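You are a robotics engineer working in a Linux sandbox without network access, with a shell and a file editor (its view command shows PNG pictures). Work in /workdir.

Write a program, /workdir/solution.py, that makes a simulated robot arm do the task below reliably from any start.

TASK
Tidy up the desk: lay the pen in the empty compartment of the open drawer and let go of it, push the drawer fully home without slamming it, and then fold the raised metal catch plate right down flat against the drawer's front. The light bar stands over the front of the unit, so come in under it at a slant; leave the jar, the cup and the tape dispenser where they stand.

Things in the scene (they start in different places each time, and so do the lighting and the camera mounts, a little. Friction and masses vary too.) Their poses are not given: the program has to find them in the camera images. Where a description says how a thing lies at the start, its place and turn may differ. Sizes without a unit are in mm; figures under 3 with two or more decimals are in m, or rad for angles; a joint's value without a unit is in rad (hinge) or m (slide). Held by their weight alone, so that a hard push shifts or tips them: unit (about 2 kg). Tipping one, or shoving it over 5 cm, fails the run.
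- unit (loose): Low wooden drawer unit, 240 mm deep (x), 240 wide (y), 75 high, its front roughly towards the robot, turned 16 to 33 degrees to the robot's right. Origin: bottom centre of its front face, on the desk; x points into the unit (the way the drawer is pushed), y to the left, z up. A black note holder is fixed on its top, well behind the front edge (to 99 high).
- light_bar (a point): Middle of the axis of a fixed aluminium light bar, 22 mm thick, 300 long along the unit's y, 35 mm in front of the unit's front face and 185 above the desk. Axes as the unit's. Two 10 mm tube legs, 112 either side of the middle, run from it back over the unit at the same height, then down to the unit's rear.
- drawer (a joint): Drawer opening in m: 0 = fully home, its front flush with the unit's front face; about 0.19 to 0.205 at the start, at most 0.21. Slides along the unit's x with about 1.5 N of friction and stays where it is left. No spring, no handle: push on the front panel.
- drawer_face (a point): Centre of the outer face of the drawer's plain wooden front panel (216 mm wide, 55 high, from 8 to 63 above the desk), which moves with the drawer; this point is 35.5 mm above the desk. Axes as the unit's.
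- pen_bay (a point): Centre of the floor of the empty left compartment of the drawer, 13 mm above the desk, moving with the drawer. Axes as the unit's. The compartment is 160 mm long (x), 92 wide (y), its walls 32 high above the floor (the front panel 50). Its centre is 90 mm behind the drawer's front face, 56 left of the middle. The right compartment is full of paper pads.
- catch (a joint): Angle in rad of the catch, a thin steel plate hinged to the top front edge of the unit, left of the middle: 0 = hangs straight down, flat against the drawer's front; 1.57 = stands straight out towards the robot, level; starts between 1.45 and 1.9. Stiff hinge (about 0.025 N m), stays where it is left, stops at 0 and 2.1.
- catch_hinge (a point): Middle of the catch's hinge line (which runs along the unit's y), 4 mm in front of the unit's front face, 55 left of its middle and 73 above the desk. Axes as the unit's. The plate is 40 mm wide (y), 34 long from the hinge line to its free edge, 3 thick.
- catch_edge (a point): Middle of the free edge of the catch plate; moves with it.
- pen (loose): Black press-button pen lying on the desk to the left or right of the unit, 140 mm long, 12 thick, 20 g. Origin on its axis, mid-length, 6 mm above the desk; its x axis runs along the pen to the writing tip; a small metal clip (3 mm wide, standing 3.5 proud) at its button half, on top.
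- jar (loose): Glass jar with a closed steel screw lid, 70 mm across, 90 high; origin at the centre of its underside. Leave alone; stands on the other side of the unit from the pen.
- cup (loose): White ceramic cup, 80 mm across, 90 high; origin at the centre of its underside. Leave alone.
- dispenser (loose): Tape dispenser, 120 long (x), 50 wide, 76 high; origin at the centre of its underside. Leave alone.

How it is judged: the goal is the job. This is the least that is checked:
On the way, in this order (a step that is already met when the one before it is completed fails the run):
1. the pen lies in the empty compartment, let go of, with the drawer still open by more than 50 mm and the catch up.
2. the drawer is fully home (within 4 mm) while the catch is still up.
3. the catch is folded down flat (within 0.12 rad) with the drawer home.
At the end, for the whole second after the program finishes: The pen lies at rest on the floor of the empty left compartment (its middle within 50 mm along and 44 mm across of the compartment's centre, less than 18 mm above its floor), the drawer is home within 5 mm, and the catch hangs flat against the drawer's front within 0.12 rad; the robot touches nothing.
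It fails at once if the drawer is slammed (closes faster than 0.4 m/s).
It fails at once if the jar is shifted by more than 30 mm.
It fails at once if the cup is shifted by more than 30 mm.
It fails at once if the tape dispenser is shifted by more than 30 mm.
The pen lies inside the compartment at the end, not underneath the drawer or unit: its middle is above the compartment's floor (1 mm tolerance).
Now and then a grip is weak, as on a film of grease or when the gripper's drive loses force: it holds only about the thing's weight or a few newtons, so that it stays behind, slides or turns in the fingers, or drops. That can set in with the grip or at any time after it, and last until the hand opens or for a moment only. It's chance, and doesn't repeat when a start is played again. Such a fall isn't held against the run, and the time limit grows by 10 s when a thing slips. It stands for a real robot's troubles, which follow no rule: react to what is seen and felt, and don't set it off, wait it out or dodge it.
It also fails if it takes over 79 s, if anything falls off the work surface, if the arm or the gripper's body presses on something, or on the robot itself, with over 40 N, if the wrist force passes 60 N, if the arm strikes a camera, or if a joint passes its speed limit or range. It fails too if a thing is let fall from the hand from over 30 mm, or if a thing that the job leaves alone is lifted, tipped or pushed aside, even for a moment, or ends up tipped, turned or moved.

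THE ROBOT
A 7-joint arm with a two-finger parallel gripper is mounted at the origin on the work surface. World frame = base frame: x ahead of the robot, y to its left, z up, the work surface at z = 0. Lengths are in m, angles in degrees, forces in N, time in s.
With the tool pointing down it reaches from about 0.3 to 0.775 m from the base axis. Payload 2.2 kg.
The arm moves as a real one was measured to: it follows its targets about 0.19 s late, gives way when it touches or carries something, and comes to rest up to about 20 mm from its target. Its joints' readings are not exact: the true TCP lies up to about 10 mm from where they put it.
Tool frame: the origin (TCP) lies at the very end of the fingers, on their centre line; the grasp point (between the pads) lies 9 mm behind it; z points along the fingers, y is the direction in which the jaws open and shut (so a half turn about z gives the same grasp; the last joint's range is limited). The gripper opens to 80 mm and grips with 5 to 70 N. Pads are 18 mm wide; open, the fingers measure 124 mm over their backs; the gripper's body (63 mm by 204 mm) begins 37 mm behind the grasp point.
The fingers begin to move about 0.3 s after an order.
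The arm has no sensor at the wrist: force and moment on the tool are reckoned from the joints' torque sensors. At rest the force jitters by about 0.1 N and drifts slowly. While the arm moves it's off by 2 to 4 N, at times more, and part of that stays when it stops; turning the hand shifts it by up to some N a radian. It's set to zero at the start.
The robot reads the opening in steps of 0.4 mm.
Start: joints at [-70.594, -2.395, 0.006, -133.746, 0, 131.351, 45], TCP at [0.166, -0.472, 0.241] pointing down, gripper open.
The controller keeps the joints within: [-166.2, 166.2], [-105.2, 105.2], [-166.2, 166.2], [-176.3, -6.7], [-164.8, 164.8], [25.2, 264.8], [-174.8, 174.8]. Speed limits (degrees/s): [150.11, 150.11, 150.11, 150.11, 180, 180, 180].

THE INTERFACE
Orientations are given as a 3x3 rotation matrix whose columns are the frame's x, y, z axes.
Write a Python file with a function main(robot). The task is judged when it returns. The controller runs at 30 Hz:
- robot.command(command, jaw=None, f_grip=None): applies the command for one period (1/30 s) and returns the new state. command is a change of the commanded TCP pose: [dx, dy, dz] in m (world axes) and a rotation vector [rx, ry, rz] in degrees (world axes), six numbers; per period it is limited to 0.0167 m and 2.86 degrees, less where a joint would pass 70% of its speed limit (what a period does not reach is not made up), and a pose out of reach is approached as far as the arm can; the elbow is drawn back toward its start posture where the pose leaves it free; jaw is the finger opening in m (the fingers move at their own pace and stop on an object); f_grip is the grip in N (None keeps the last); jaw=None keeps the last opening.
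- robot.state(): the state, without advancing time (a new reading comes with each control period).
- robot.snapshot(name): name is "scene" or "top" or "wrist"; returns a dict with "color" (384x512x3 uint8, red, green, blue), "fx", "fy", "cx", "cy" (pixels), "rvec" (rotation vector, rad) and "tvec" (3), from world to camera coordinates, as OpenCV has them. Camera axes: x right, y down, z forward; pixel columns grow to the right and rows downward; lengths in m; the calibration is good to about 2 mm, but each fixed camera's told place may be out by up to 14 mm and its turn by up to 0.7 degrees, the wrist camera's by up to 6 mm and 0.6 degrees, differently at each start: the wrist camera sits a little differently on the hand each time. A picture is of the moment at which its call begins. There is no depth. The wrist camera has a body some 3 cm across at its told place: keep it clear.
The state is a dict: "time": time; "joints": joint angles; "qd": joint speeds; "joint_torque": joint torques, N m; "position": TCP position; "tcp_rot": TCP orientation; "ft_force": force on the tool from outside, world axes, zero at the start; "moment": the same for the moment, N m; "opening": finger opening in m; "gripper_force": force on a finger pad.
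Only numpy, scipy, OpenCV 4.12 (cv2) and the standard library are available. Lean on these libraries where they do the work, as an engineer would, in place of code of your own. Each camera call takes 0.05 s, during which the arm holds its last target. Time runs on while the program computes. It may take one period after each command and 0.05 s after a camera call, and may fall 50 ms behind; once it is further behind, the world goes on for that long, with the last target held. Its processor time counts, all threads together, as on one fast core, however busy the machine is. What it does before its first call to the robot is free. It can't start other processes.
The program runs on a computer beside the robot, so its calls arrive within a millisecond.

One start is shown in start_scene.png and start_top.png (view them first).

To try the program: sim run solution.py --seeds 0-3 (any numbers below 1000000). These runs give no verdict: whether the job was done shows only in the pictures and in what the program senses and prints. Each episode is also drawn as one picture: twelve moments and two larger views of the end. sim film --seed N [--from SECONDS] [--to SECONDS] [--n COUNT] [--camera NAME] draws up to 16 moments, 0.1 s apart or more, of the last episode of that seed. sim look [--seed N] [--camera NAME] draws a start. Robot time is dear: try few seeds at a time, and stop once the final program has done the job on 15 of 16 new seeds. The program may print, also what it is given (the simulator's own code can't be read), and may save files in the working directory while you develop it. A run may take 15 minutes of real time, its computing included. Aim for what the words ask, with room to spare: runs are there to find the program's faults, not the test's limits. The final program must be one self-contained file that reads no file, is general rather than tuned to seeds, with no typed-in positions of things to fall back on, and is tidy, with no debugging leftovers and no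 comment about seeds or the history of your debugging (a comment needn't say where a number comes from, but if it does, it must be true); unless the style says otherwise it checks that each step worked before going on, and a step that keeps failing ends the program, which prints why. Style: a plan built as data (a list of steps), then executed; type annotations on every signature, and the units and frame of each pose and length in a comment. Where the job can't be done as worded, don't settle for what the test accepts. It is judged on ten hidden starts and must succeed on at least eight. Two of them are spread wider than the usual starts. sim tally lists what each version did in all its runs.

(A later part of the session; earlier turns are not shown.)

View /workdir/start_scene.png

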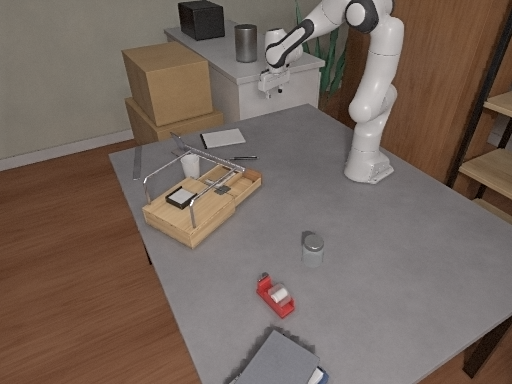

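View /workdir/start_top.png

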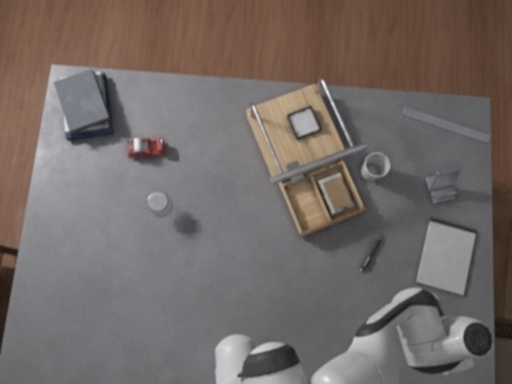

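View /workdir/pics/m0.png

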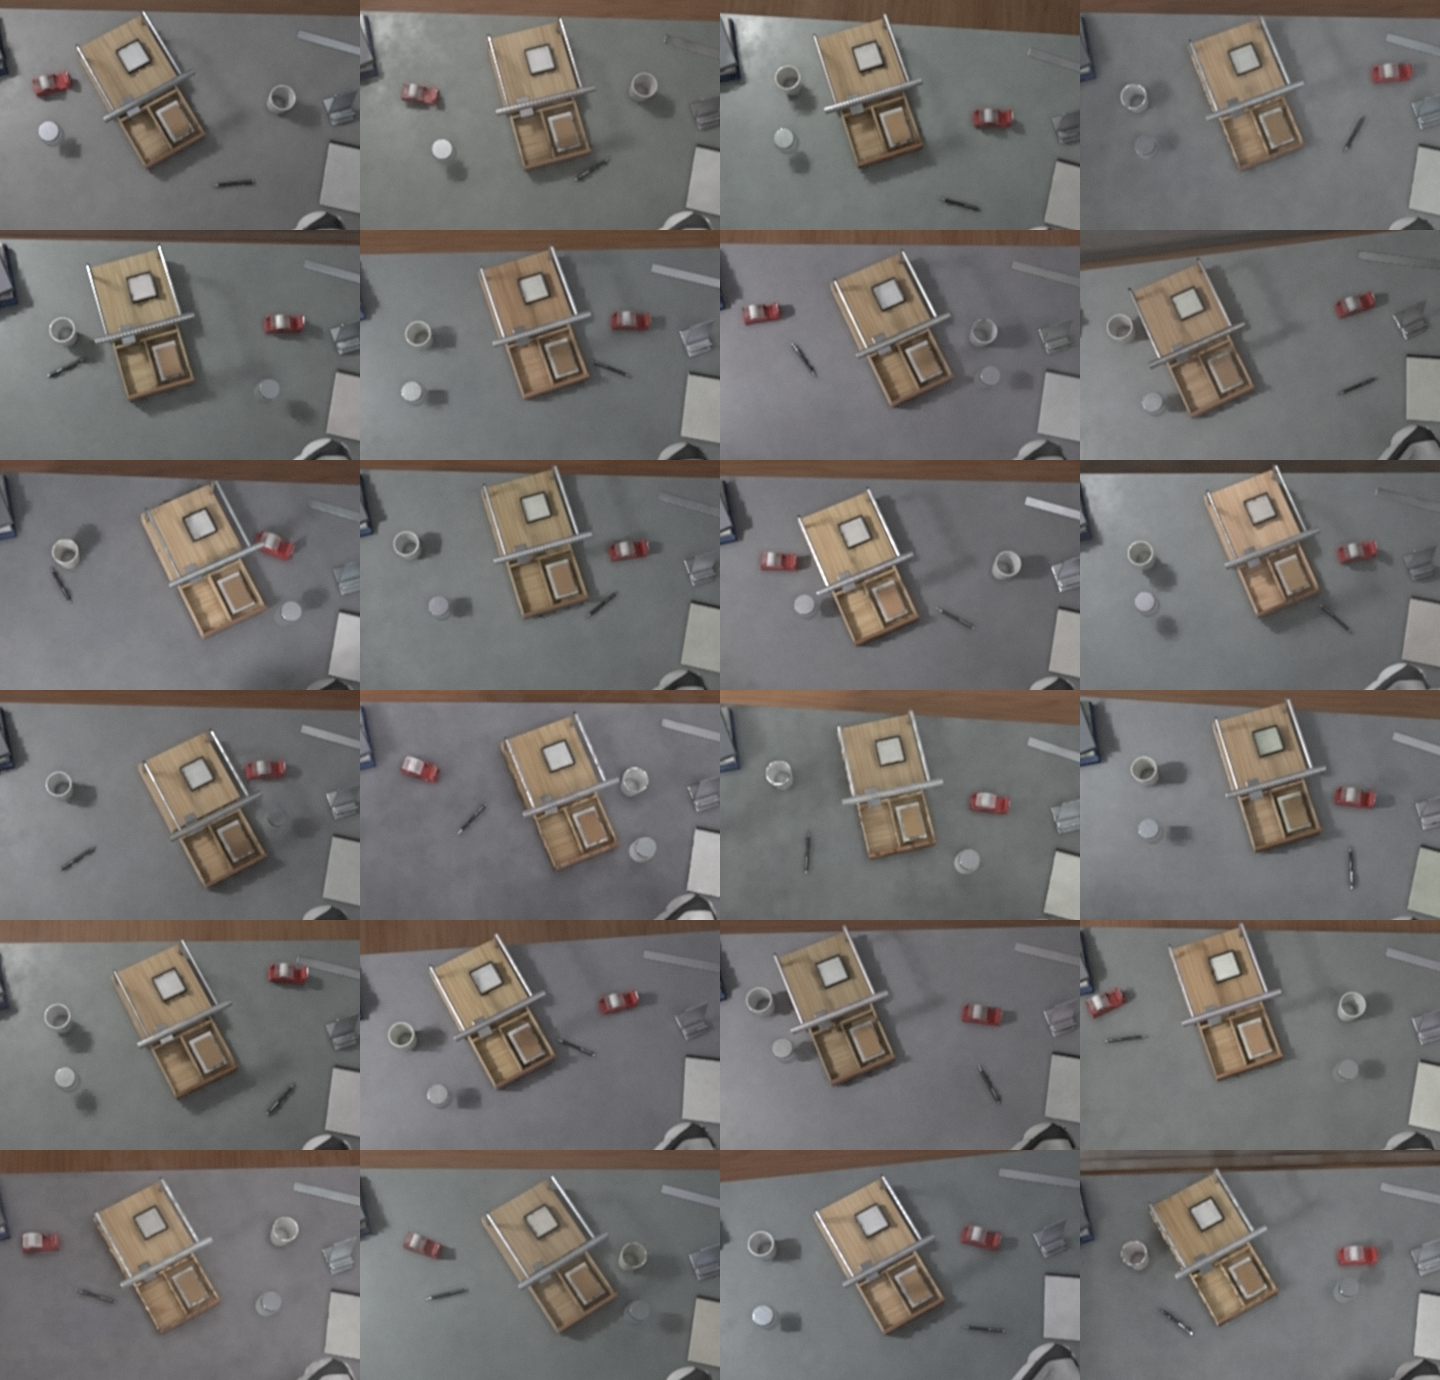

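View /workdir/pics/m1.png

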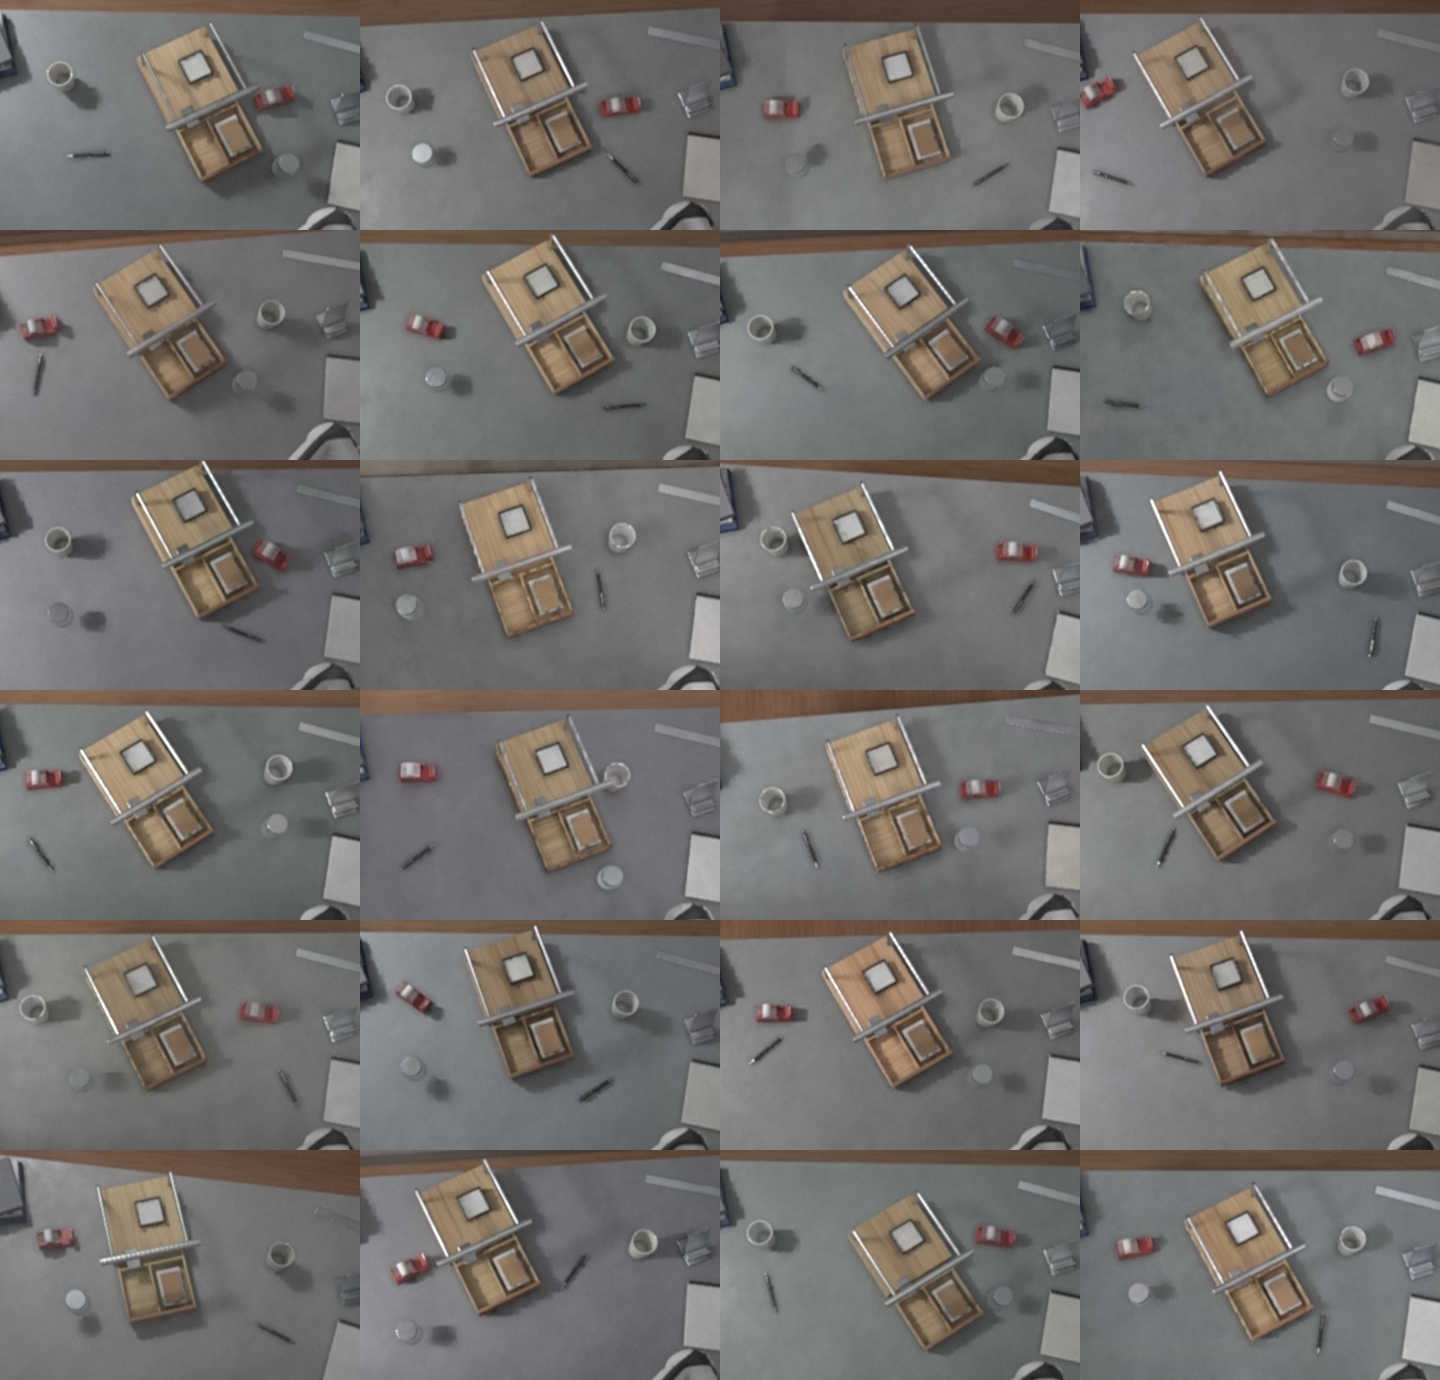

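```bash
cd /workdir; cat > dev/coarse.py <<'E'
from __future__ import annotations
import numpy as np, cv2
from dataclasses import dataclass
from scipy import optimize, ndimage
from scipy.spatial.transform import Rotation as Rot
Array=np.ndarray
def pose(p,R=np.eye(3)):
    T=np.eye(4);T[:3,:3]=R;T[:3,3]=p;return T
def rz(a): return Rot.from_euler('z',a,degrees=True).as_matrix()
def apply(T,p): return np.asarray(p)@T[:3,:3].T+T[:3,3]
@dataclass
class View:
    image:Array;K:Array;T:Array
    @staticmethod
    def of(s):
        return View(s['color'],np.array([[s['fx'],0,s['cx']],[0,s['fy'],s['cy']],[0,0,1]]),np.linalg.inv(pose(s['tvec'],cv2.Rodrigues(np.asarray(s['rvec'],float))[0])))
    def project(self,p):
        c=apply(np.linalg.inv(self.T),p)@self.K.T
        return c[...,:2]/np.maximum(c[...,2:],1e-3)
    def on_plane(self,px,z):
        px=np.asarray(px,float)
        d=np.concatenate([px,np.ones(px.shape[:-1]+(1,))],-1)@np.linalg.inv(self.K).T@self.T[:3,:3].T
        return self.T[:3,3]+d*((z-self.T[2,3])/d[...,2:])
    def ortho(self,img,corner,size,res,z):
        # rows along world y, columns along world x
        W=np.linalg.inv(self.T)[:3]@np.array([[res,0,corner[0]],[0,res,corner[1]],[0,0,z],[0,0,1]])
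        return cv2.warpPerspective(img,self.K@W,(round(size[0]/res),round(size[1]/res)),flags=cv2.INTER_LINEAR|cv2.WARP_INVERSE_MAP)
def box(lo,hi): return np.array([[x,y,z] for x in (lo[0],hi[0]) for y in (lo[1],hi[1]) for z in (lo[2],hi[2])])
def largest(m):
    n,l,s,_=cv2.connectedComponentsWithStats(m.astype(np.uint8))
    return l==1+np.argmax(s[1:,4]) if n>1 else m>0
def masks(img):
    h,s,v=cv2.split(cv2.cvtColor(cv2.GaussianBlur(img,(0,0),.8),cv2.COLOR_RGB2HSV))
    wood=(s>65)&(h>=7)&(h<=28)
    red=(s>100)&((h<6)|(h>170))
    return wood,red,s<50
def find_unit(v):
    wood,red,grey=masks(v.image)
    desk=largest(cv2.morphologyEx(grey.astype(np.uint8),cv2.MORPH_OPEN,np.ones((5,5))))
    hull=np.zeros(desk.shape,np.uint8);cv2.fillConvexPoly(hull,cv2.convexHull(cv2.findNonZero(desk.astype(np.uint8))),1)
    hull=cv2.erode(hull,np.ones((7,7)))>0
    m=cv2.morphologyEx((wood&hull).astype(np.uint8),cv2.MORPH_CLOSE,np.ones((11,11)))
    m=largest(cv2.morphologyEx(m,cv2.MORPH_OPEN,np.ones((15,15))))
    p=v.on_plane(np.argwhere(m)[:,::-1],.06)[:,:2].astype(np.float32)
    (cx,cy),(a,b),ang=cv2.minAreaRect(p)
    yaw=((ang if a>b else ang+90)+90)%180-90
    ax=rz(yaw)[:2,0];front=(p@ax).min()
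    c=np.array([cx,cy]);c=c+ax*(front+.1975-c@ax)
    return pose([*c,0],rz(yaw)),(max(a,b),min(a,b)),hull,red&hull
def find_pen(v,z=.006,corner=(.15,-.65),size=(.7,1.3),res=.003):
    o=v.ortho(v.image,corner,size,res,z).astype(np.float32)
    g=np.log(o.mean(2)+5);sat=(o.max(2)-o.min(2))/(o.max(2)+5)
    n=max(g.shape);best=(-9,)
    def line(a,L,off):
        k=np.zeros((61,61),np.float32);d=rz(a)[:2,0];c=30+rz(a)[:2,1]*off/res
        pts=c+np.linspace(-L/2,L/2,60)[:,None]/res*d
        np.add.at(k,(pts[:,1].round().astype(int),pts[:,0].round().astype(int)),1/60);return k
    out=[]
    for a in range(0,180,6):
        d=rz(a)[:2,0];nn=rz(a)[:2,1]*.016/res
        sh=lambda im,t:cv2.warpAffine(im,np.array([[1,0,-t[0]],[0,1,-t[1]]]),im.shape[::-1],borderMode=cv2.BORDER_REPLICATE)
        l,r=sh(g,nn),sh(g,-nn)
        ridge=np.clip(np.minimum(l,r)-g,-.1,.35)-.3*np.maximum(np.abs(l-r)-.3,0)-2*np.maximum(np.maximum(sh(sat,nn),sh(sat,-nn))-.25,0)
        s=cv2.filter2D(ridge,-1,line(a,.13,0))
        out.append(s)
    out=np.array(out);a,y,x=np.unravel_index(out.argmax(),out.shape)
    m=out.max(0);sc=m[y,x];cv2.circle(m,(x,y),25,-1,-1)
    return np.array([corner[0]+x*res,corner[1]+y*res,z]),a*6,sc,m.max()
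def find_round(v,corner=(.25,-.6),size=(.55,1.2),res=.003):
    g=np.log(v.ortho(v.image,corner,size,res,.09).astype(np.float32).mean(2)+5)
    g=cv2.GaussianBlur(g,(0,0),1)
    gx,gy=cv2.Sobel(g,-1,1,0,scale=1/8),cv2.Sobel(g,-1,0,1,scale=1/8)
    z=gx+1j*gy;z=z*z/(np.abs(z)**2+.006**2)
    Y,X=np.mgrid[-16:17,-16:17];r=np.hypot(X,Y)*res;w=np.exp(-.5*((r-.036)/.004)**2);w/=w.sum();a=2*np.arctan2(Y,X)
    s=cv2.filter2D(z.real,-1,w*np.cos(a))+cv2.filter2D(z.imag,-1,w*np.sin(a))
    pk=np.argwhere((s==ndimage.maximum_filter(s,21))&(s>.2))
    return [(np.array([corner[0]+x*res,corner[1]+y*res,.09]),s[y,x]) for y,x in pk]
if __name__=='__main__':
    import pickle,glob,time
    d=pickle.load(open(sorted(glob.glob('data/p0_*'))[0],'rb'))['top']
    ims=[]
    for i in range(2,62):
        d['color']=cv2.imread(f'looks/top_{i}.png')[:,:,::-1].copy();v=View.of(d)
        t=time.process_time();U,dim,hull,red=find_unit(v);t1=time.process_time();p,a,sc,s2=find_pen(v);t2=time.process_time();rs=find_round(v)
        print(i,U[:2,3].round(3),round(np.degrees(np.arctan2(U[1,0],U[0,0]))),np.round(dim,3),p.round(3),a,'%.2f %.2f'%(sc,s2),sorted([round(float(s),2) for _,s in rs])[::-1],'%.2f %.2f'%(t1-t,t2-t1))
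        im=d['color'][:,:,::-1].copy()
        for b in (box((0,-.12,.075),(.24,.12,.075)),box((-.1975,-.108,.06),(0,.108,.06))):
            cv2.polylines(im,[cv2.convexHull(v.project(apply(U,b)).astype(np.int32))],True,(0,255,0))
        e=v.project(np.array([p+rz(a)[:,0]*.07,p-rz(a)[:,0]*.07])).astype(int)
        for q in e: cv2.circle(im,tuple(q),3,(0,255,255))
        for c,s in rs: cv2.circle(im,tuple(v.project(c).astype(int)),13,(255,0,255) if s>.35 else (255,0,0))
        ims.append(im[60:290,90:450])
    for k in range(3): cv2.imwrite(f'pics/m{k}.png',np.vstack([np.hstack(ims[k*20+i*4:k*20+i*4+4]) for i in range(5)]))
E
python3 dev/coarse.py
```

View /workdir/pics/m1.png

```text
2 [0.631 0.028] 18 [0.448 0.216] [ 0.225 -0.428  0.006] 132 0.35 0.31 [0.78, 0.73, 0.56, 0.56, 0.55, 0.51, 0.49, 0.48, 0.46, 0.44, 0.44, 0.4, 0.39, 0.39, 0.39, 0.35, 0.34, 0.34, 0.33, 0.32, 0.31, 0.29, 0.28, 0.27, 0.26, 0.26, 0.26, 0.25, 0.25, 0.24, 0.24, 0.24, 0.23, 0.23, 0.23, 0.21, 0.21, 0.2, 0.2] 0.04 0.45
3 [ 0.676 -0.084] 24 [0.436 0.232] [ 0.195 -0.428  0.006] 126 0.34 0.32 [0.86, 0.75, 0.6, 0.58, 0.54, 0.51, 0.48, 0.48, 0.48, 0.48, 0.47, 0.41, 0.4, 0.36, 0.32, 0.32, 0.29, 0.29, 0.29, 0.27, 0.27, 0.25, 0.24, 0.23, 0.23, 0.23, 0.23, 0.22, 0.22, 0.21, 0.2, 0.2] 0.03 0.41
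4 [0.61  0.107] 12 [0.443 0.218] [0.453 0.229 0.006] 0 0.33 0.33 [0.75, 0.74, 0.73, 0.64, 0.62, 0.61, 0.52, 0.5, 0.5, 0.49, 0.45, 0.44, 0.41, 0.4, 0.38, 0.37, 0.36, 0.34, 0.34, 0.33, 0.33, 0.33, 0.31, 0.29, 0.29, 0.28, 0.28, 0.27, 0.26, 0.26, 0.26, 0.25, 0.25, 0.25, 0.24, 0.24, 0.24, 0.22, 0.21, 0.21, 0.2, 0.2] 0.03 0.38
5 [ 0.599 -0.127] -67 [0.199 0.192] [ 0.231 -0.437  0.006] 132 0.35 0.34 [0.85, 0.84, 0.6, 0.6, 0.6, 0.52, 0.52, 0.48, 0.48, 0.47, 0.45, 0.45, 0.45, 0.43, 0.41, 0.36, 0.34, 0.34, 0.33, 0.32, 0.31, 0.31, 0.31, 0.3, 0.29, 0.28, 0.28, 0.27, 0.27, 0.27, 0.27, 0.26, 0.25, 0.25, 0.25, 0.24, 0.24, 0.24, 0.23, 0.23, 0.23, 0.23, 0.23, 0.22, 0.22, 0.21, 0.21, 0.2] 0.02 0.24
6 [0.618 0.096] 19 [0.452 0.218] [ 0.453 -0.59   0.006] 78 0.33 0.32 [0.67, 0.66, 0.6, 0.51, 0.46, 0.45, 0.43, 0.4, 0.37, 0.35, 0.33, 0.33, 0.32, 0.3, 0.29, 0.29, 0.28, 0.27, 0.27, 0.27, 0.24, 0.24, 0.24, 0.23, 0.23, 0.23, 0.23, 0.22, 0.22, 0.21, 0.21, 0.21, 0.21, 0.21, 0.2] 0.02 0.24
7 [0.663 0.037] 8 [0.488 0.229] [ 0.411 -0.308  0.006] 78 0.32 0.32 [0.85, 0.73, 0.62, 0.61, 0.57, 0.57, 0.55, 0.52, 0.52, 0.5, 0.45, 0.42, 0.41, 0.39, 0.34, 0.33, 0.32, 0.32, 0.29, 0.28, 0.27, 0.26, 0.25, 0.25, 0.24, 0.24, 0.23, 0.23, 0.23, 0.23, 0.22, 0.22, 0.21, 0.2, 0.2, 0.2] 0.02 0.24
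8 [ 0.333 -0.683] -8 [0.794 0.152] [ 0.207 -0.419  0.006] 132 0.35 0.33 [0.72, 0.61, 0.59, 0.59, 0.57, 0.55, 0.54, 0.51, 0.51, 0.44, 0.44, 0.37, 0.37, 0.36, 0.36, 0.34, 0.34, 0.34, 0.33, 0.33, 0.33, 0.32, 0.32, 0.32, 0.32, 0.31, 0.31, 0.31, 0.29, 0.26, 0.26, 0.25, 0.25, 0.25, 0.25, 0.24, 0.24, 0.24, 0.23, 0.23, 0.22, 0.22, 0.22, 0.22, 0.21, 0.21, 0.21, 0.21, 0.21, 0.2, 0.2, 0.2, 0.2] 0.02 0.24
9 [ 0.583 -0.105] 30 [0.443 0.241] [ 0.213 -0.422  0.006] 126 0.34 0.33 [0.9, 0.84, 0.73, 0.67, 0.63, 0.62, 0.59, 0.51, 0.5, 0.47, 0.46, 0.45, 0.45, 0.4, 0.4, 0.39, 0.37, 0.36, 0.36, 0.35, 0.34, 0.32, 0.31, 0.31, 0.3, 0.3, 0.29, 0.28, 0.27, 0.27, 0.27, 0.26, 0.26, 0.26, 0.26, 0.25, 0.25, 0.24, 0.24, 0.23, 0.23, 0.23, 0.22, 0.22, 0.22, 0.22, 0.22, 0.21, 0.21, 0.21, 0.2, 0.2, 0.2] 0.02 0.25
10 [0.672 0.037] 10 [0.475 0.227] [ 0.474 -0.587  0.006] 72 0.34 0.34 [0.82, 0.76, 0.69, 0.65, 0.6, 0.6, 0.59, 0.55, 0.48, 0.48, 0.46, 0.42, 0.42, 0.41, 0.36, 0.34, 0.32, 0.32, 0.31, 0.29, 0.29, 0.29, 0.27, 0.27, 0.27, 0.26, 0.26, 0.26, 0.26, 0.25, 0.24, 0.24, 0.24, 0.23, 0.23, 0.22, 0.22, 0.22, 0.22, 0.22, 0.22, 0.21, 0.21, 0.21, 0.21, 0.21, 0.21, 0.2, 0.2] 0.02 0.24
11 [ 0.562 -0.101] 10 [0.44  0.221] [0.531 0.193 0.006] 162 0.33 0.33 [0.76, 0.76, 0.73, 0.68, 0.6, 0.55, 0.55, 0.54, 0.53, 0.52, 0.5, 0.44, 0.44, 0.43, 0.41, 0.4, 0.38, 0.38, 0.37, 0.36, 0.35, 0.32, 0.32, 0.31, 0.3, 0.29, 0.29, 0.29, 0.28, 0.26, 0.25, 0.25, 0.24, 0.24, 0.24, 0.24, 0.23, 0.22, 0.22, 0.22, 0.22, 0.21, 0.2] 0.02 0.24
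12 [ 0.593 -0.003] 19 [0.437 0.215] [ 0.21  -0.422  0.006] 132 0.35 0.33 [0.79, 0.77, 0.71, 0.65, 0.6, 0.58, 0.47, 0.46, 0.44, 0.44, 0.44, 0.44, 0.41, 0.39, 0.39, 0.38, 0.35, 0.33, 0.33, 0.32, 0.31, 0.31, 0.3, 0.3, 0.29, 0.28, 0.28, 0.28, 0.27, 0.27, 0.27, 0.26, 0.26, 0.25, 0.24, 0.24, 0.24, 0.23, 0.22, 0.22, 0.22, 0.21, 0.21, 0.2, 0.2] 0.02 0.23
13 [ 0.635 -0.049] 17 [0.432 0.212] [ 0.489 -0.593  0.006] 78 0.35 0.34 [0.8, 0.72, 0.67, 0.61, 0.58, 0.55, 0.55, 0.51, 0.5, 0.42, 0.38, 0.36, 0.34, 0.34, 0.34, 0.34, 0.33, 0.32, 0.32, 0.31, 0.31, 0.31, 0.3, 0.3, 0.29, 0.29, 0.28, 0.26, 0.25, 0.24, 0.24, 0.24, 0.23, 0.22, 0.22, 0.22, 0.21, 0.21] 0.02 0.22
14 [0.642 0.063] 26 [0.448 0.213] [0.669 0.034 0.006] 120 0.34 0.34 [0.77, 0.76, 0.66, 0.58, 0.57, 0.57, 0.55, 0.51, 0.46, 0.43, 0.42, 0.39, 0.38, 0.37, 0.34, 0.34, 0.33, 0.33, 0.33, 0.32, 0.31, 0.3, 0.29, 0.28, 0.28, 0.27, 0.27, 0.26, 0.25, 0.25, 0.24, 0.24, 0.24, 0.23, 0.23, 0.23, 0.22, 0.22, 0.21, 0.21, 0.2] 0.02 0.24
15 [ 0.626 -0.049] 11 [0.438 0.209] [ 0.195 -0.419  0.006] 126 0.34 0.33 [0.8, 0.78, 0.76, 0.69, 0.61, 0.56, 0.53, 0.5, 0.46, 0.45, 0.43, 0.4, 0.38, 0.36, 0.35, 0.34, 0.34, 0.33, 0.33, 0.32, 0.3, 0.3, 0.29, 0.29, 0.28, 0.27, 0.26, 0.25, 0.25, 0.25, 0.24, 0.23, 0.23, 0.23, 0.22, 0.22, 0.21, 0.21, 0.21, 0.21, 0.2, 0.2, 0.2] 0.02 0.26
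16 [0.639 0.044] 16 [0.445 0.217] [0.744 0.571 0.006] 96 0.35 0.34 [0.83, 0.83, 0.6, 0.57, 0.57, 0.56, 0.55, 0.55, 0.5, 0.47, 0.45, 0.44, 0.42, 0.41, 0.4, 0.36, 0.35, 0.35, 0.34, 0.33, 0.32, 0.31, 0.29, 0.29, 0.29, 0.28, 0.27, 0.25, 0.24, 0.24, 0.23, 0.22, 0.22, 0.21, 0.21, 0.21, 0.2] 0.02 0.23
17 [ 0.561 -0.132] -70 [0.201 0.167] [ 0.786 -0.098  0.006] 18 0.33 0.33 [0.69, 0.67, 0.64, 0.64, 0.6, 0.59, 0.51, 0.51, 0.44, 0.42, 0.41, 0.39, 0.35, 0.35, 0.34, 0.33, 0.33, 0.32, 0.31, 0.31, 0.31, 0.3, 0.29, 0.27, 0.25, 0.25, 0.25, 0.24, 0.24, 0.24, 0.23, 0.23, 0.22, 0.22, 0.21, 0.21, 0.21, 0.21, 0.21, 0.21, 0.21, 0.21, 0.2, 0.2, 0.2, 0.2] 0.02 0.23
18 [0.629 0.073] 12 [0.211 0.199] [ 0.198 -0.404  0.006] 126 0.35 0.33 [0.83, 0.73, 0.72, 0.57, 0.56, 0.54, 0.53, 0.52, 0.5, 0.49, 0.47, 0.44, 0.44, 0.44, 0.41, 0.39, 0.35, 0.34, 0.34, 0.34, 0.32, 0.3, 0.3, 0.3, 0.3, 0.28, 0.27, 0.27, 0.26, 0.26, 0.25, 0.25, 0.24, 0.24, 0.23, 0.23, 0.23, 0.23, 0.23, 0.23, 0.22, 0.22, 0.21, 0.21, 0.21, 0.21, 0.2, 0.2] 0.02 0.23
19 [ 0.635 -0.038] 15 [0.444 0.22 ] [ 0.477 -0.587  0.006] 78 0.31 0.31 [0.84, 0.78, 0.7, 0.66, 0.58, 0.58, 0.57, 0.49, 0.48, 0.48, 0.45, 0.44, 0.43, 0.4, 0.35, 0.33, 0.32, 0.32, 0.31, 0.29, 0.28, 0.28, 0.27, 0.26, 0.25, 0.23, 0.23, 0.23, 0.22, 0.22, 0.22, 0.22, 0.21, 0.21, 0.21, 0.21, 0.2, 0.2, 0.2] 0.02 0.24
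20 [ 0.613 -0.033] 20 [0.442 0.211] [ 0.78  -0.11   0.006] 24 0.34 0.33 [0.77, 0.76, 0.65, 0.59, 0.58, 0.53, 0.5, 0.48, 0.47, 0.45, 0.43, 0.37, 0.37, 0.36, 0.36, 0.35, 0.35, 0.33, 0.33, 0.32, 0.3, 0.3, 0.29, 0.28, 0.28, 0.27, 0.26, 0.26, 0.25, 0.25, 0.25, 0.25, 0.24, 0.23, 0.23, 0.21, 0.21, 0.21, 0.21, 0.2] 0.02 0.25
21 [0.588 0.16 ] 23 [0.445 0.22 ] [ 0.228 -0.446  0.006] 138 0.34 0.34 [0.8, 0.66, 0.63, 0.61, 0.6, 0.56, 0.52, 0.51, 0.5, 0.48, 0.46, 0.41, 0.35, 0.35, 0.32, 0.32, 0.31, 0.3, 0.29, 0.28, 0.28, 0.27, 0.27, 0.27, 0.27, 0.26, 0.26, 0.26, 0.25, 0.25, 0.25, 0.25, 0.25, 0.24, 0.24, 0.23, 0.23, 0.23, 0.22, 0.22, 0.22, 0.22, 0.22, 0.22, 0.21, 0.2, 0.2] 0.03 0.34
22 [ 0.544 -0.252] -67 [0.203 0.175] [ 0.762 -0.224  0.006] 24 0.35 0.33 [0.78, 0.76, 0.75, 0.65, 0.63, 0.52, 0.51, 0.46, 0.43, 0.43, 0.42, 0.41, 0.41, 0.39, 0.38, 0.32, 0.31, 0.3, 0.3, 0.27, 0.26, 0.25, 0.25, 0.25, 0.25, 0.25, 0.25, 0.24, 0.24, 0.24, 0.23, 0.22, 0.22, 0.22, 0.22, 0.22, 0.21, 0.21, 0.21, 0.2, 0.2] 0.02 0.28
23 [ 0.662 -0.034] 9 [0.486 0.219] [ 0.198 -0.401  0.006] 126 0.35 0.31 [0.83, 0.81, 0.69, 0.66, 0.64, 0.58, 0.58, 0.53, 0.52, 0.43, 0.42, 0.41, 0.37, 0.36, 0.31, 0.3, 0.3, 0.3, 0.29, 0.28, 0.27, 0.26, 0.26, 0.26, 0.25, 0.25, 0.25, 0.24, 0.23, 0.22, 0.22, 0.22, 0.22, 0.21, 0.21, 0.21, 0.21, 0.21] 0.02 0.27
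24 [0.587 0.073] 21 [0.45 0.22] [ 0.459 -0.611  0.006] 78 0.30 0.25 [0.8, 0.72, 0.71, 0.64, 0.6, 0.59, 0.55, 0.53, 0.52, 0.5, 0.49, 0.48, 0.43, 0.38, 0.37, 0.35, 0.34, 0.34, 0.32, 0.32, 0.31, 0.31, 0.3, 0.3, 0.28, 0.28, 0.27, 0.27, 0.27, 0.26, 0.26, 0.26, 0.25, 0.23, 0.23, 0.23, 0.21, 0.21, 0.21, 0.21, 0.21, 0.2] 0.02 0.25
25 [ 0.356 -0.703] -8 [0.722 0.119] [ 0.216 -0.398  0.006] 126 0.35 0.33 [0.86, 0.83, 0.62, 0.59, 0.57, 0.54, 0.5, 0.47, 0.46, 0.42, 0.41, 0.38, 0.38, 0.36, 0.36, 0.33, 0.33, 0.32, 0.32, 0.31, 0.3, 0.3, 0.29, 0.29, 0.28, 0.26, 0.26, 0.25, 0.24, 0.24, 0.23, 0.23, 0.23, 0.22, 0.22, 0.22, 0.22, 0.22, 0.22, 0.22, 0.2, 0.2] 0.02 0.24
26 [ 0.545 -0.122] 26 [0.443 0.229] [ 0.687 -0.218  0.006] 24 0.35 0.35 [0.83, 0.75, 0.72, 0.64, 0.54, 0.54, 0.5, 0.45, 0.45, 0.44, 0.44, 0.43, 0.4, 0.38, 0.37, 0.36, 0.33, 0.32, 0.32, 0.31, 0.31, 0.29, 0.27, 0.27, 0.26, 0.26, 0.25, 0.24, 0.24, 0.23, 0.23, 0.23, 0.23, 0.23, 0.22, 0.22, 0.21, 0.21, 0.21] 0.02 0.24
27 [ 0.599 -0.108] 19 [0.445 0.238] [ 0.216 -0.425  0.006] 126 0.34 0.34 [0.69, 0.67, 0.61, 0.59, 0.55, 0.53, 0.49, 0.48, 0.4, 0.39, 0.37, 0.37, 0.36, 0.35, 0.34, 0.33, 0.32, 0.31, 0.31, 0.31, 0.3, 0.3, 0.3, 0.3, 0.29, 0.29, 0.29, 0.29, 0.29, 0.28, 0.28, 0.28, 0.27, 0.27, 0.27, 0.26, 0.26, 0.25, 0.25, 0.25, 0.24, 0.23, 0.23, 0.23, 0.22, 0.22, 0.22, 0.21, 0.21, 0.21, 0.2, 0.2, 0.2, 0.2, 0.2] 0.02 0.25
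28 [ 0.538 -0.119] -80 [0.2   0.176] [ 0.552 -0.116  0.006] 12 0.31 0.30 [0.8, 0.64, 0.62, 0.62, 0.56, 0.53, 0.46, 0.41, 0.41, 0.37, 0.35, 0.35, 0.34, 0.33, 0.32, 0.31, 0.3, 0.3, 0.3, 0.28, 0.28, 0.27, 0.27, 0.26, 0.26, 0.26, 0.26, 0.26, 0.25, 0.25, 0.25, 0.25, 0.24, 0.24, 0.23, 0.23, 0.23, 0.23, 0.22, 0.22, 0.21, 0.21, 0.21, 0.21, 0.21, 0.21, 0.2, 0.2, 0.2, 0.2] 0.02 0.24
29 [ 0.575 -0.189] -76 [0.201 0.19 ] [ 0.429 -0.611  0.006] 78 0.31 0.31 [0.83, 0.81, 0.66, 0.62, 0.6, 0.59, 0.54, 0.52, 0.52, 0.5, 0.41, 0.38, 0.37, 0.37, 0.34, 0.33, 0.33, 0.29, 0.28, 0.28, 0.27, 0.27, 0.27, 0.25, 0.24, 0.24, 0.24, 0.23, 0.23, 0.23, 0.22, 0.22, 0.22, 0.21, 0.21, 0.21, 0.21, 0.21, 0.2, 0.2, 0.2] 0.02 0.23
30 [ 0.607 -0.046] 21 [0.45  0.219] [ 0.375 -0.353  0.006] 138 0.33 0.33 [0.86, 0.84, 0.74, 0.67, 0.63, 0.58, 0.5, 0.47, 0.47, 0.41, 0.38, 0.38, 0.35, 0.34, 0.33, 0.33, 0.32, 0.32, 0.32, 0.29, 0.29, 0.28, 0.28, 0.27, 0.26, 0.26, 0.25, 0.24, 0.24, 0.24, 0.24, 0.23, 0.23, 0.22, 0.21, 0.21, 0.2, 0.2, 0.2] 0.02 0.23
31 [0.636 0.098] 20 [0.49  0.232] [ 0.213 -0.422  0.006] 132 0.35 0.30 [0.85, 0.84, 0.72, 0.64, 0.63, 0.59, 0.55, 0.55, 0.52, 0.46, 0.45, 0.37, 0.37, 0.34, 0.32, 0.32, 0.31, 0.31, 0.31, 0.31, 0.3, 0.3, 0.3, 0.29, 0.29, 0.27, 0.26, 0.26, 0.25, 0.25, 0.24, 0.24, 0.23, 0.23, 0.23, 0.23, 0.23, 0.23, 0.22, 0.22, 0.21, 0.2] 0.02 0.24
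32 [0.652 0.148] 21 [0.455 0.219] [ 0.51  -0.602  0.006] 78 0.34 0.33 [0.8, 0.66, 0.66, 0.62, 0.6, 0.55, 0.53, 0.5, 0.49, 0.48, 0.45, 0.41, 0.36, 0.36, 0.34, 0.34, 0.33, 0.33, 0.32, 0.31, 0.31, 0.3, 0.3, 0.29, 0.28, 0.27, 0.26, 0.25, 0.24, 0.23, 0.23, 0.23, 0.23, 0.22, 0.22, 0.22, 0.21, 0.21, 0.21] 0.02 0.23
33 [0.664 0.048] 17 [0.464 0.226] [ 0.195 -0.428  0.006] 126 0.32 0.31 [0.83, 0.77, 0.67, 0.61, 0.57, 0.55, 0.54, 0.48, 0.45, 0.44, 0.44, 0.41, 0.39, 0.39, 0.38, 0.37, 0.35, 0.33, 0.33, 0.32, 0.32, 0.31, 0.31, 0.3, 0.3, 0.29, 0.28, 0.26, 0.26, 0.24, 0.24, 0.23, 0.23, 0.22, 0.22, 0.22, 0.22, 0.21, 0.21, 0.21, 0.2] 0.02 0.22
34 [0.595 0.018] 24 [0.435 0.212] [ 0.486 -0.59   0.006] 78 0.34 0.34 [0.72, 0.67, 0.65, 0.64, 0.52, 0.51, 0.47, 0.46, 0.42, 0.4, 0.4, 0.37, 0.35, 0.31, 0.29, 0.29, 0.29, 0.28, 0.28, 0.28, 0.27, 0.27, 0.26, 0.25, 0.23, 0.22, 0.22, 0.22, 0.22, 0.22, 0.21, 0.21, 0.21, 0.21, 0.21, 0.2, 0.2, 0.2] 0.02 0.23
35 [ 0.538 -0.222] -60 [0.197 0.158] [ 0.747 -0.17   0.006] 30 0.35 0.33 [0.82, 0.69, 0.67, 0.61, 0.6, 0.51, 0.51, 0.49, 0.48, 0.47, 0.4, 0.39, 0.37, 0.35, 0.35, 0.34, 0.32, 0.32, 0.31, 0.3, 0.29, 0.29, 0.28, 0.27, 0.26, 0.26, 0.26, 0.24, 0.24, 0.23, 0.23, 0.21, 0.2, 0.2] 0.02 0.29
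36 [ 0.537 -0.122] -63 [0.2   0.176] [ 0.225 -0.425  0.006] 132 0.34 0.31 [0.82, 0.78, 0.68, 0.68, 0.62, 0.61, 0.6, 0.58, 0.58, 0.53, 0.5, 0.41, 0.36, 0.35, 0.35, 0.34, 0.34, 0.34, 0.33, 0.32, 0.31, 0.31, 0.3, 0.28, 0.26, 0.26, 0.25, 0.25, 0.25, 0.24, 0.24, 0.22, 0.22, 0.22, 0.22, 0.22, 0.22, 0.22, 0.21, 0.21, 0.21, 0.21, 0.21, 0.21, 0.2, 0.2] 0.02 0.28
37 [0.624 0.09 ] 26 [0.443 0.217] [ 0.198 -0.452  0.006] 132 0.33 0.32 [0.66, 0.63, 0.61, 0.46, 0.45, 0.44, 0.44, 0.44, 0.39, 0.38, 0.38, 0.37, 0.34, 0.34, 0.33, 0.32, 0.31, 0.31, 0.3, 0.3, 0.3, 0.3, 0.29, 0.29, 0.27, 0.27, 0.26, 0.26, 0.25, 0.25, 0.24, 0.24, 0.23, 0.23, 0.23, 0.22, 0.22, 0.21, 0.21, 0.2, 0.2] 0.02 0.41
38 [ 0.595 -0.117] 24 [0.447 0.231] [ 0.741 -0.215  0.006] 24 0.35 0.35 [0.83, 0.7, 0.63, 0.6, 0.54, 0.52, 0.49, 0.49, 0.49, 0.47, 0.45, 0.41, 0.41, 0.39, 0.39, 0.37, 0.36, 0.34, 0.32, 0.32, 0.31, 0.3, 0.3, 0.28, 0.27, 0.27, 0.26, 0.25, 0.25, 0.25, 0.24, 0.23, 0.22, 0.22, 0.22, 0.21, 0.21] 0.03 0.43
39 [ 0.612 -0.032] 20 [0.442 0.212] [ 0.216 -0.413  0.006] 132 0.35 0.33 [0.84, 0.84, 0.72, 0.7, 0.69, 0.69, 0.51, 0.51, 0.5, 0.47, 0.46, 0.41, 0.4, 0.38, 0.36, 0.35, 0.35, 0.34, 0.33, 0.32, 0.3, 0.29, 0.28, 0.27, 0.27, 0.27, 0.27, 0.26, 0.26, 0.25, 0.25, 0.24, 0.24, 0.24, 0.24, 0.22, 0.22, 0.21, 0.21, 0.21, 0.21, 0.2] 0.03 0.43
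40 [ 0.605 -0.042] 13 [0.438 0.211] [ 0.393 -0.32   0.006] 120 0.33 0.33 [0.81, 0.76, 0.69, 0.63, 0.53, 0.53, 0.5, 0.48, 0.45, 0.41, 0.39, 0.38, 0.38, 0.36, 0.33, 0.28, 0.28, 0.27, 0.27, 0.26, 0.26, 0.25, 0.24, 0.23, 0.23, 0.23, 0.23, 0.23, 0.23, 0.22, 0.22, 0.21, 0.2] 0.03 0.39
41 [0.617 0.134] 28 [0.455 0.201] [ 0.204 -0.407  0.006] 126 0.35 0.33 [0.78, 0.75, 0.66, 0.63, 0.58, 0.53, 0.51, 0.45, 0.44, 0.43, 0.42, 0.38, 0.38, 0.37, 0.35, 0.35, 0.32, 0.32, 0.31, 0.28, 0.28, 0.27, 0.27, 0.26, 0.25, 0.25, 0.24, 0.24, 0.24, 0.24, 0.23, 0.23, 0.23, 0.23, 0.23, 0.22, 0.22, 0.22, 0.21] 0.03 0.41
42 [0.638 0.005] 31 [0.441 0.243] [ 0.24  -0.431  0.006] 132 0.35 0.34 [0.77, 0.69, 0.67, 0.58, 0.51, 0.46, 0.45, 0.43, 0.42, 0.42, 0.4, 0.39, 0.38, 0.35, 0.34, 0.33, 0.32, 0.32, 0.31, 0.3, 0.29, 0.27, 0.27, 0.27, 0.27, 0.26, 0.26, 0.24, 0.24, 0.24, 0.24, 0.22, 0.22, 0.22, 0.22, 0.22, 0.21, 0.21, 0.21, 0.21, 0.2, 0.2, 0.2, 0.2, 0.2, 0.2] 0.03 0.43
43 [ 0.642 -0.075] 21 [0.498 0.254] [ 0.387 -0.296  0.006] 96 0.33 0.31 [0.88, 0.78, 0.6, 0.59, 0.59, 0.54, 0.54, 0.54, 0.54, 0.53, 0.48, 0.4, 0.39, 0.37, 0.36, 0.35, 0.35, 0.33, 0.31, 0.3, 0.3, 0.29, 0.29, 0.28, 0.28, 0.27, 0.25, 0.25, 0.24, 0.23, 0.23, 0.23, 0.22, 0.21, 0.21, 0.21, 0.21, 0.2, 0.2] 0.03 0.43
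44 [ 0.633 -0.094] 34 [0.436 0.233] [ 0.198 -0.425  0.006] 132 0.35 0.32 [0.8, 0.74, 0.7, 0.6, 0.57, 0.55, 0.54, 0.51, 0.5, 0.46, 0.41, 0.38, 0.36, 0.35, 0.35, 0.33, 0.31, 0.31, 0.3, 0.3, 0.29, 0.28, 0.28, 0.28, 0.27, 0.25, 0.24, 0.24, 0.23, 0.22, 0.21, 0.21, 0.21, 0.21, 0.2, 0.2, 0.2] 0.03 0.44
45 [ 0.643 -0.064] 25 [0.448 0.244] [ 0.459 -0.605  0.006] 78 0.32 0.30 [0.68, 0.67, 0.58, 0.54, 0.5, 0.49, 0.48, 0.46, 0.4, 0.4, 0.35, 0.33, 0.33, 0.32, 0.31, 0.31, 0.29, 0.29, 0.29, 0.27, 0.26, 0.26, 0.26, 0.26, 0.24, 0.24, 0.23, 0.23, 0.22, 0.21, 0.21, 0.21, 0.21, 0.2] 0.03 0.42
46 [ 0.66  -0.097] 19 [0.5   0.248] [ 0.507 -0.596  0.006] 78 0.33 0.33 [0.87, 0.82, 0.59, 0.54, 0.54, 0.52, 0.49, 0.47, 0.45, 0.44, 0.43, 0.38, 0.38, 0.38, 0.37, 0.35, 0.34, 0.33, 0.33, 0.32, 0.31, 0.3, 0.3, 0.3, 0.29, 0.29, 0.28, 0.28, 0.28, 0.26, 0.26, 0.26, 0.26, 0.25, 0.25, 0.24, 0.24, 0.23, 0.23, 0.23, 0.23, 0.22, 0.22, 0.21, 0.21, 0.2] 0.03 0.44
47 [0.612 0.019] 16 [0.46  0.225] [ 0.201 -0.419  0.006] 132 0.34 0.31 [0.75, 0.71, 0.62, 0.61, 0.59, 0.52, 0.46, 0.44, 0.44, 0.43, 0.42, 0.35, 0.35, 0.34, 0.33, 0.32, 0.31, 0.3, 0.29, 0.29, 0.29, 0.29, 0.27, 0.26, 0.26, 0.26, 0.25, 0.25, 0.23, 0.23, 0.22, 0.21, 0.21, 0.2] 0.04 0.42
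48 [0.6   0.091] 22 [0.456 0.215] [0.516 0.055 0.006] 24 0.32 0.32 [0.74, 0.67, 0.58, 0.56, 0.55, 0.51, 0.5, 0.5, 0.5, 0.48, 0.42, 0.36, 0.36, 0.35, 0.35, 0.34, 0.34, 0.34, 0.33, 0.32, 0.29, 0.29, 0.29, 0.26, 0.26, 0.26, 0.25, 0.24, 0.24, 0.24, 0.24, 0.24, 0.23, 0.23, 0.22, 0.22, 0.21, 0.21, 0.21, 0.21, 0.21, 0.2] 0.03 0.44
49 [0.646 0.098] 22 [0.449 0.213] [ 0.591 -0.023  0.006] 24 0.32 0.30 [0.81, 0.8, 0.61, 0.58, 0.54, 0.54, 0.5, 0.49, 0.49, 0.47, 0.43, 0.43, 0.43, 0.42, 0.4, 0.39, 0.37, 0.35, 0.34, 0.33, 0.33, 0.32, 0.32, 0.3, 0.28, 0.28, 0.27, 0.26, 0.26, 0.24, 0.23, 0.23, 0.23, 0.23, 0.22, 0.22, 0.21, 0.21, 0.21, 0.21, 0.2, 0.2, 0.2, 0.2] 0.03 0.42
50 [0.612 0.044] 28 [0.448 0.222] [0.453 0.409 0.006] 36 0.32 0.30 [0.76, 0.76, 0.63, 0.63, 0.62, 0.57, 0.56, 0.55, 0.51, 0.48, 0.45, 0.43, 0.4, 0.39, 0.38, 0.38, 0.36, 0.35, 0.33, 0.32, 0.32, 0.32, 0.31, 0.3, 0.3, 0.28, 0.27, 0.27, 0.26, 0.26, 0.25, 0.25, 0.23, 0.23, 0.23, 0.22, 0.22, 0.22, 0.22, 0.22, 0.21, 0.21, 0.21, 0.21, 0.21, 0.21, 0.2] 0.03 0.42
51 [ 0.593 -0.088] 19 [0.443 0.24 ] [ 0.525 -0.221  0.006] 18 0.33 0.31 [0.78, 0.66, 0.64, 0.64, 0.52, 0.52, 0.51, 0.47, 0.43, 0.39, 0.36, 0.36, 0.35, 0.28, 0.27, 0.27, 0.27, 0.26, 0.25, 0.22, 0.21, 0.21, 0.21, 0.21, 0.21, 0.21] 0.03 0.41
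52 [ 0.596 -0.005] 18 [0.445 0.216] [0.792 0.583 0.006] 18 0.35 0.34 [0.66, 0.66, 0.61, 0.59, 0.56, 0.55, 0.52, 0.48, 0.46, 0.44, 0.43, 0.39, 0.38, 0.37, 0.36, 0.33, 0.33, 0.31, 0.31, 0.31, 0.3, 0.3, 0.3, 0.29, 0.29, 0.29, 0.29, 0.28, 0.27, 0.27, 0.27, 0.26, 0.26, 0.25, 0.23, 0.22, 0.22, 0.22, 0.22, 0.22, 0.22, 0.22, 0.22, 0.22, 0.21, 0.21, 0.21, 0.2, 0.2, 0.2, 0.2, 0.2] 0.03 0.43
53 [0.636 0.101] 30 [0.449 0.215] [ 0.207 -0.401  0.006] 132 0.34 0.33 [0.82, 0.79, 0.68, 0.64, 0.57, 0.54, 0.53, 0.5, 0.5, 0.5, 0.49, 0.44, 0.43, 0.38, 0.38, 0.38, 0.33, 0.32, 0.32, 0.32, 0.32, 0.31, 0.3, 0.3, 0.29, 0.29, 0.28, 0.28, 0.28, 0.27, 0.26, 0.26, 0.25, 0.25, 0.24, 0.23, 0.22, 0.22, 0.21, 0.21, 0.2] 0.03 0.36
54 [ 0.576 -0.074] -65 [0.198 0.178] [ 0.195 -0.41   0.006] 132 0.34 0.33 [0.78, 0.65, 0.6, 0.59, 0.56, 0.54, 0.51, 0.51, 0.5, 0.45, 0.4, 0.38, 0.37, 0.37, 0.34, 0.34, 0.33, 0.33, 0.31, 0.3, 0.29, 0.28, 0.28, 0.27, 0.25, 0.24, 0.24, 0.24, 0.23, 0.23, 0.23, 0.22, 0.22, 0.22, 0.22, 0.21, 0.21, 0.21, 0.21, 0.2, 0.2] 0.02 0.34
55 [0.667 0.013] 13 [0.486 0.219] [ 0.198 -0.398  0.006] 126 0.35 0.34 [0.85, 0.8, 0.59, 0.57, 0.51, 0.51, 0.51, 0.5, 0.49, 0.47, 0.42, 0.42, 0.4, 0.38, 0.35, 0.34, 0.34, 0.33, 0.31, 0.3, 0.3, 0.29, 0.29, 0.28, 0.28, 0.27, 0.27, 0.27, 0.27, 0.26, 0.25, 0.25, 0.25, 0.24, 0.24, 0.24, 0.23, 0.23, 0.23, 0.22, 0.22, 0.21, 0.2] 0.02 0.36
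56 [ 0.644 -0.025] 25 [0.455 0.226] [ 0.204 -0.398  0.006] 132 0.33 0.33 [0.79, 0.78, 0.6, 0.55, 0.54, 0.54, 0.53, 0.51, 0.5, 0.5, 0.49, 0.48, 0.47, 0.38, 0.36, 0.36, 0.36, 0.35, 0.34, 0.33, 0.33, 0.3, 0.3, 0.3, 0.29, 0.28, 0.28, 0.28, 0.28, 0.28, 0.28, 0.26, 0.25, 0.25, 0.25, 0.25, 0.24, 0.24, 0.23, 0.22, 0.22, 0.22, 0.21, 0.21, 0.2] 0.03 0.42
57 [0.646 0.044] 18 [0.446 0.214] [ 0.465 -0.611  0.006] 78 0.33 0.32 [0.79, 0.7, 0.66, 0.59, 0.55, 0.53, 0.5, 0.5, 0.47, 0.43, 0.42, 0.4, 0.4, 0.4, 0.36, 0.35, 0.33, 0.33, 0.33, 0.32, 0.3, 0.3, 0.28, 0.26, 0.26, 0.26, 0.26, 0.25, 0.24, 0.24, 0.23, 0.23, 0.23, 0.23, 0.23, 0.22, 0.22, 0.22, 0.22, 0.22, 0.22, 0.21, 0.21, 0.21, 0.2] 0.03 0.43
58 [ 0.536 -0.056] -79 [0.198 0.186] [0.633 0.016 0.006] 102 0.34 0.33 [0.86, 0.72, 0.7, 0.69, 0.57, 0.57, 0.44, 0.43, 0.39, 0.39, 0.37, 0.37, 0.36, 0.35, 0.35, 0.34, 0.33, 0.32, 0.3, 0.29, 0.29, 0.29, 0.28, 0.28, 0.28, 0.27, 0.27, 0.27, 0.26, 0.26, 0.25, 0.25, 0.24, 0.24, 0.23, 0.22, 0.22, 0.21, 0.21, 0.2, 0.2] 0.03 0.45
59 [ 0.383 -0.679] -8 [0.82  0.173] [ 0.222 -0.428  0.006] 132 0.35 0.32 [0.82, 0.76, 0.54, 0.49, 0.48, 0.47, 0.46, 0.45, 0.45, 0.43, 0.4, 0.4, 0.4, 0.38, 0.37, 0.36, 0.35, 0.33, 0.32, 0.31, 0.31, 0.29, 0.28, 0.27, 0.27, 0.26, 0.25, 0.24, 0.24, 0.24, 0.23, 0.23, 0.23, 0.22, 0.22, 0.22, 0.22, 0.22, 0.21, 0.21, 0.21, 0.21, 0.21, 0.21, 0.21] 0.03 0.36
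60 [ 0.541 -0.108] 26 [0.444 0.215] [ 0.699 -0.179  0.006] 30 0.35 0.34 [0.8, 0.76, 0.72, 0.6, 0.6, 0.59, 0.57, 0.55, 0.54, 0.49, 0.47, 0.42, 0.42, 0.42, 0.41, 0.33, 0.31, 0.3, 0.3, 0.29, 0.29, 0.27, 0.27, 0.27, 0.27, 0.26, 0.26, 0.26, 0.26, 0.25, 0.23, 0.23, 0.23, 0.23, 0.22, 0.21, 0.21, 0.21, 0.21, 0.2] 0.02 0.42
61 [ 0.571 -0.022] 24 [0.447 0.217] [ 0.195 -0.41   0.006] 126 0.32 0.30 [0.77, 0.75, 0.72, 0.66, 0.58, 0.55, 0.51, 0.5, 0.5, 0.48, 0.47, 0.41, 0.41, 0.37, 0.37, 0.37, 0.36, 0.33, 0.31, 0.31, 0.3, 0.3, 0.27, 0.26, 0.26, 0.26, 0.25, 0.25, 0.24, 0.24, 0.24, 0.23, 0.22, 0.22, 0.22, 0.22, 0.22, 0.22, 0.22, 0.21, 0.21, 0.2, 0.2] 0.03 0.35
```

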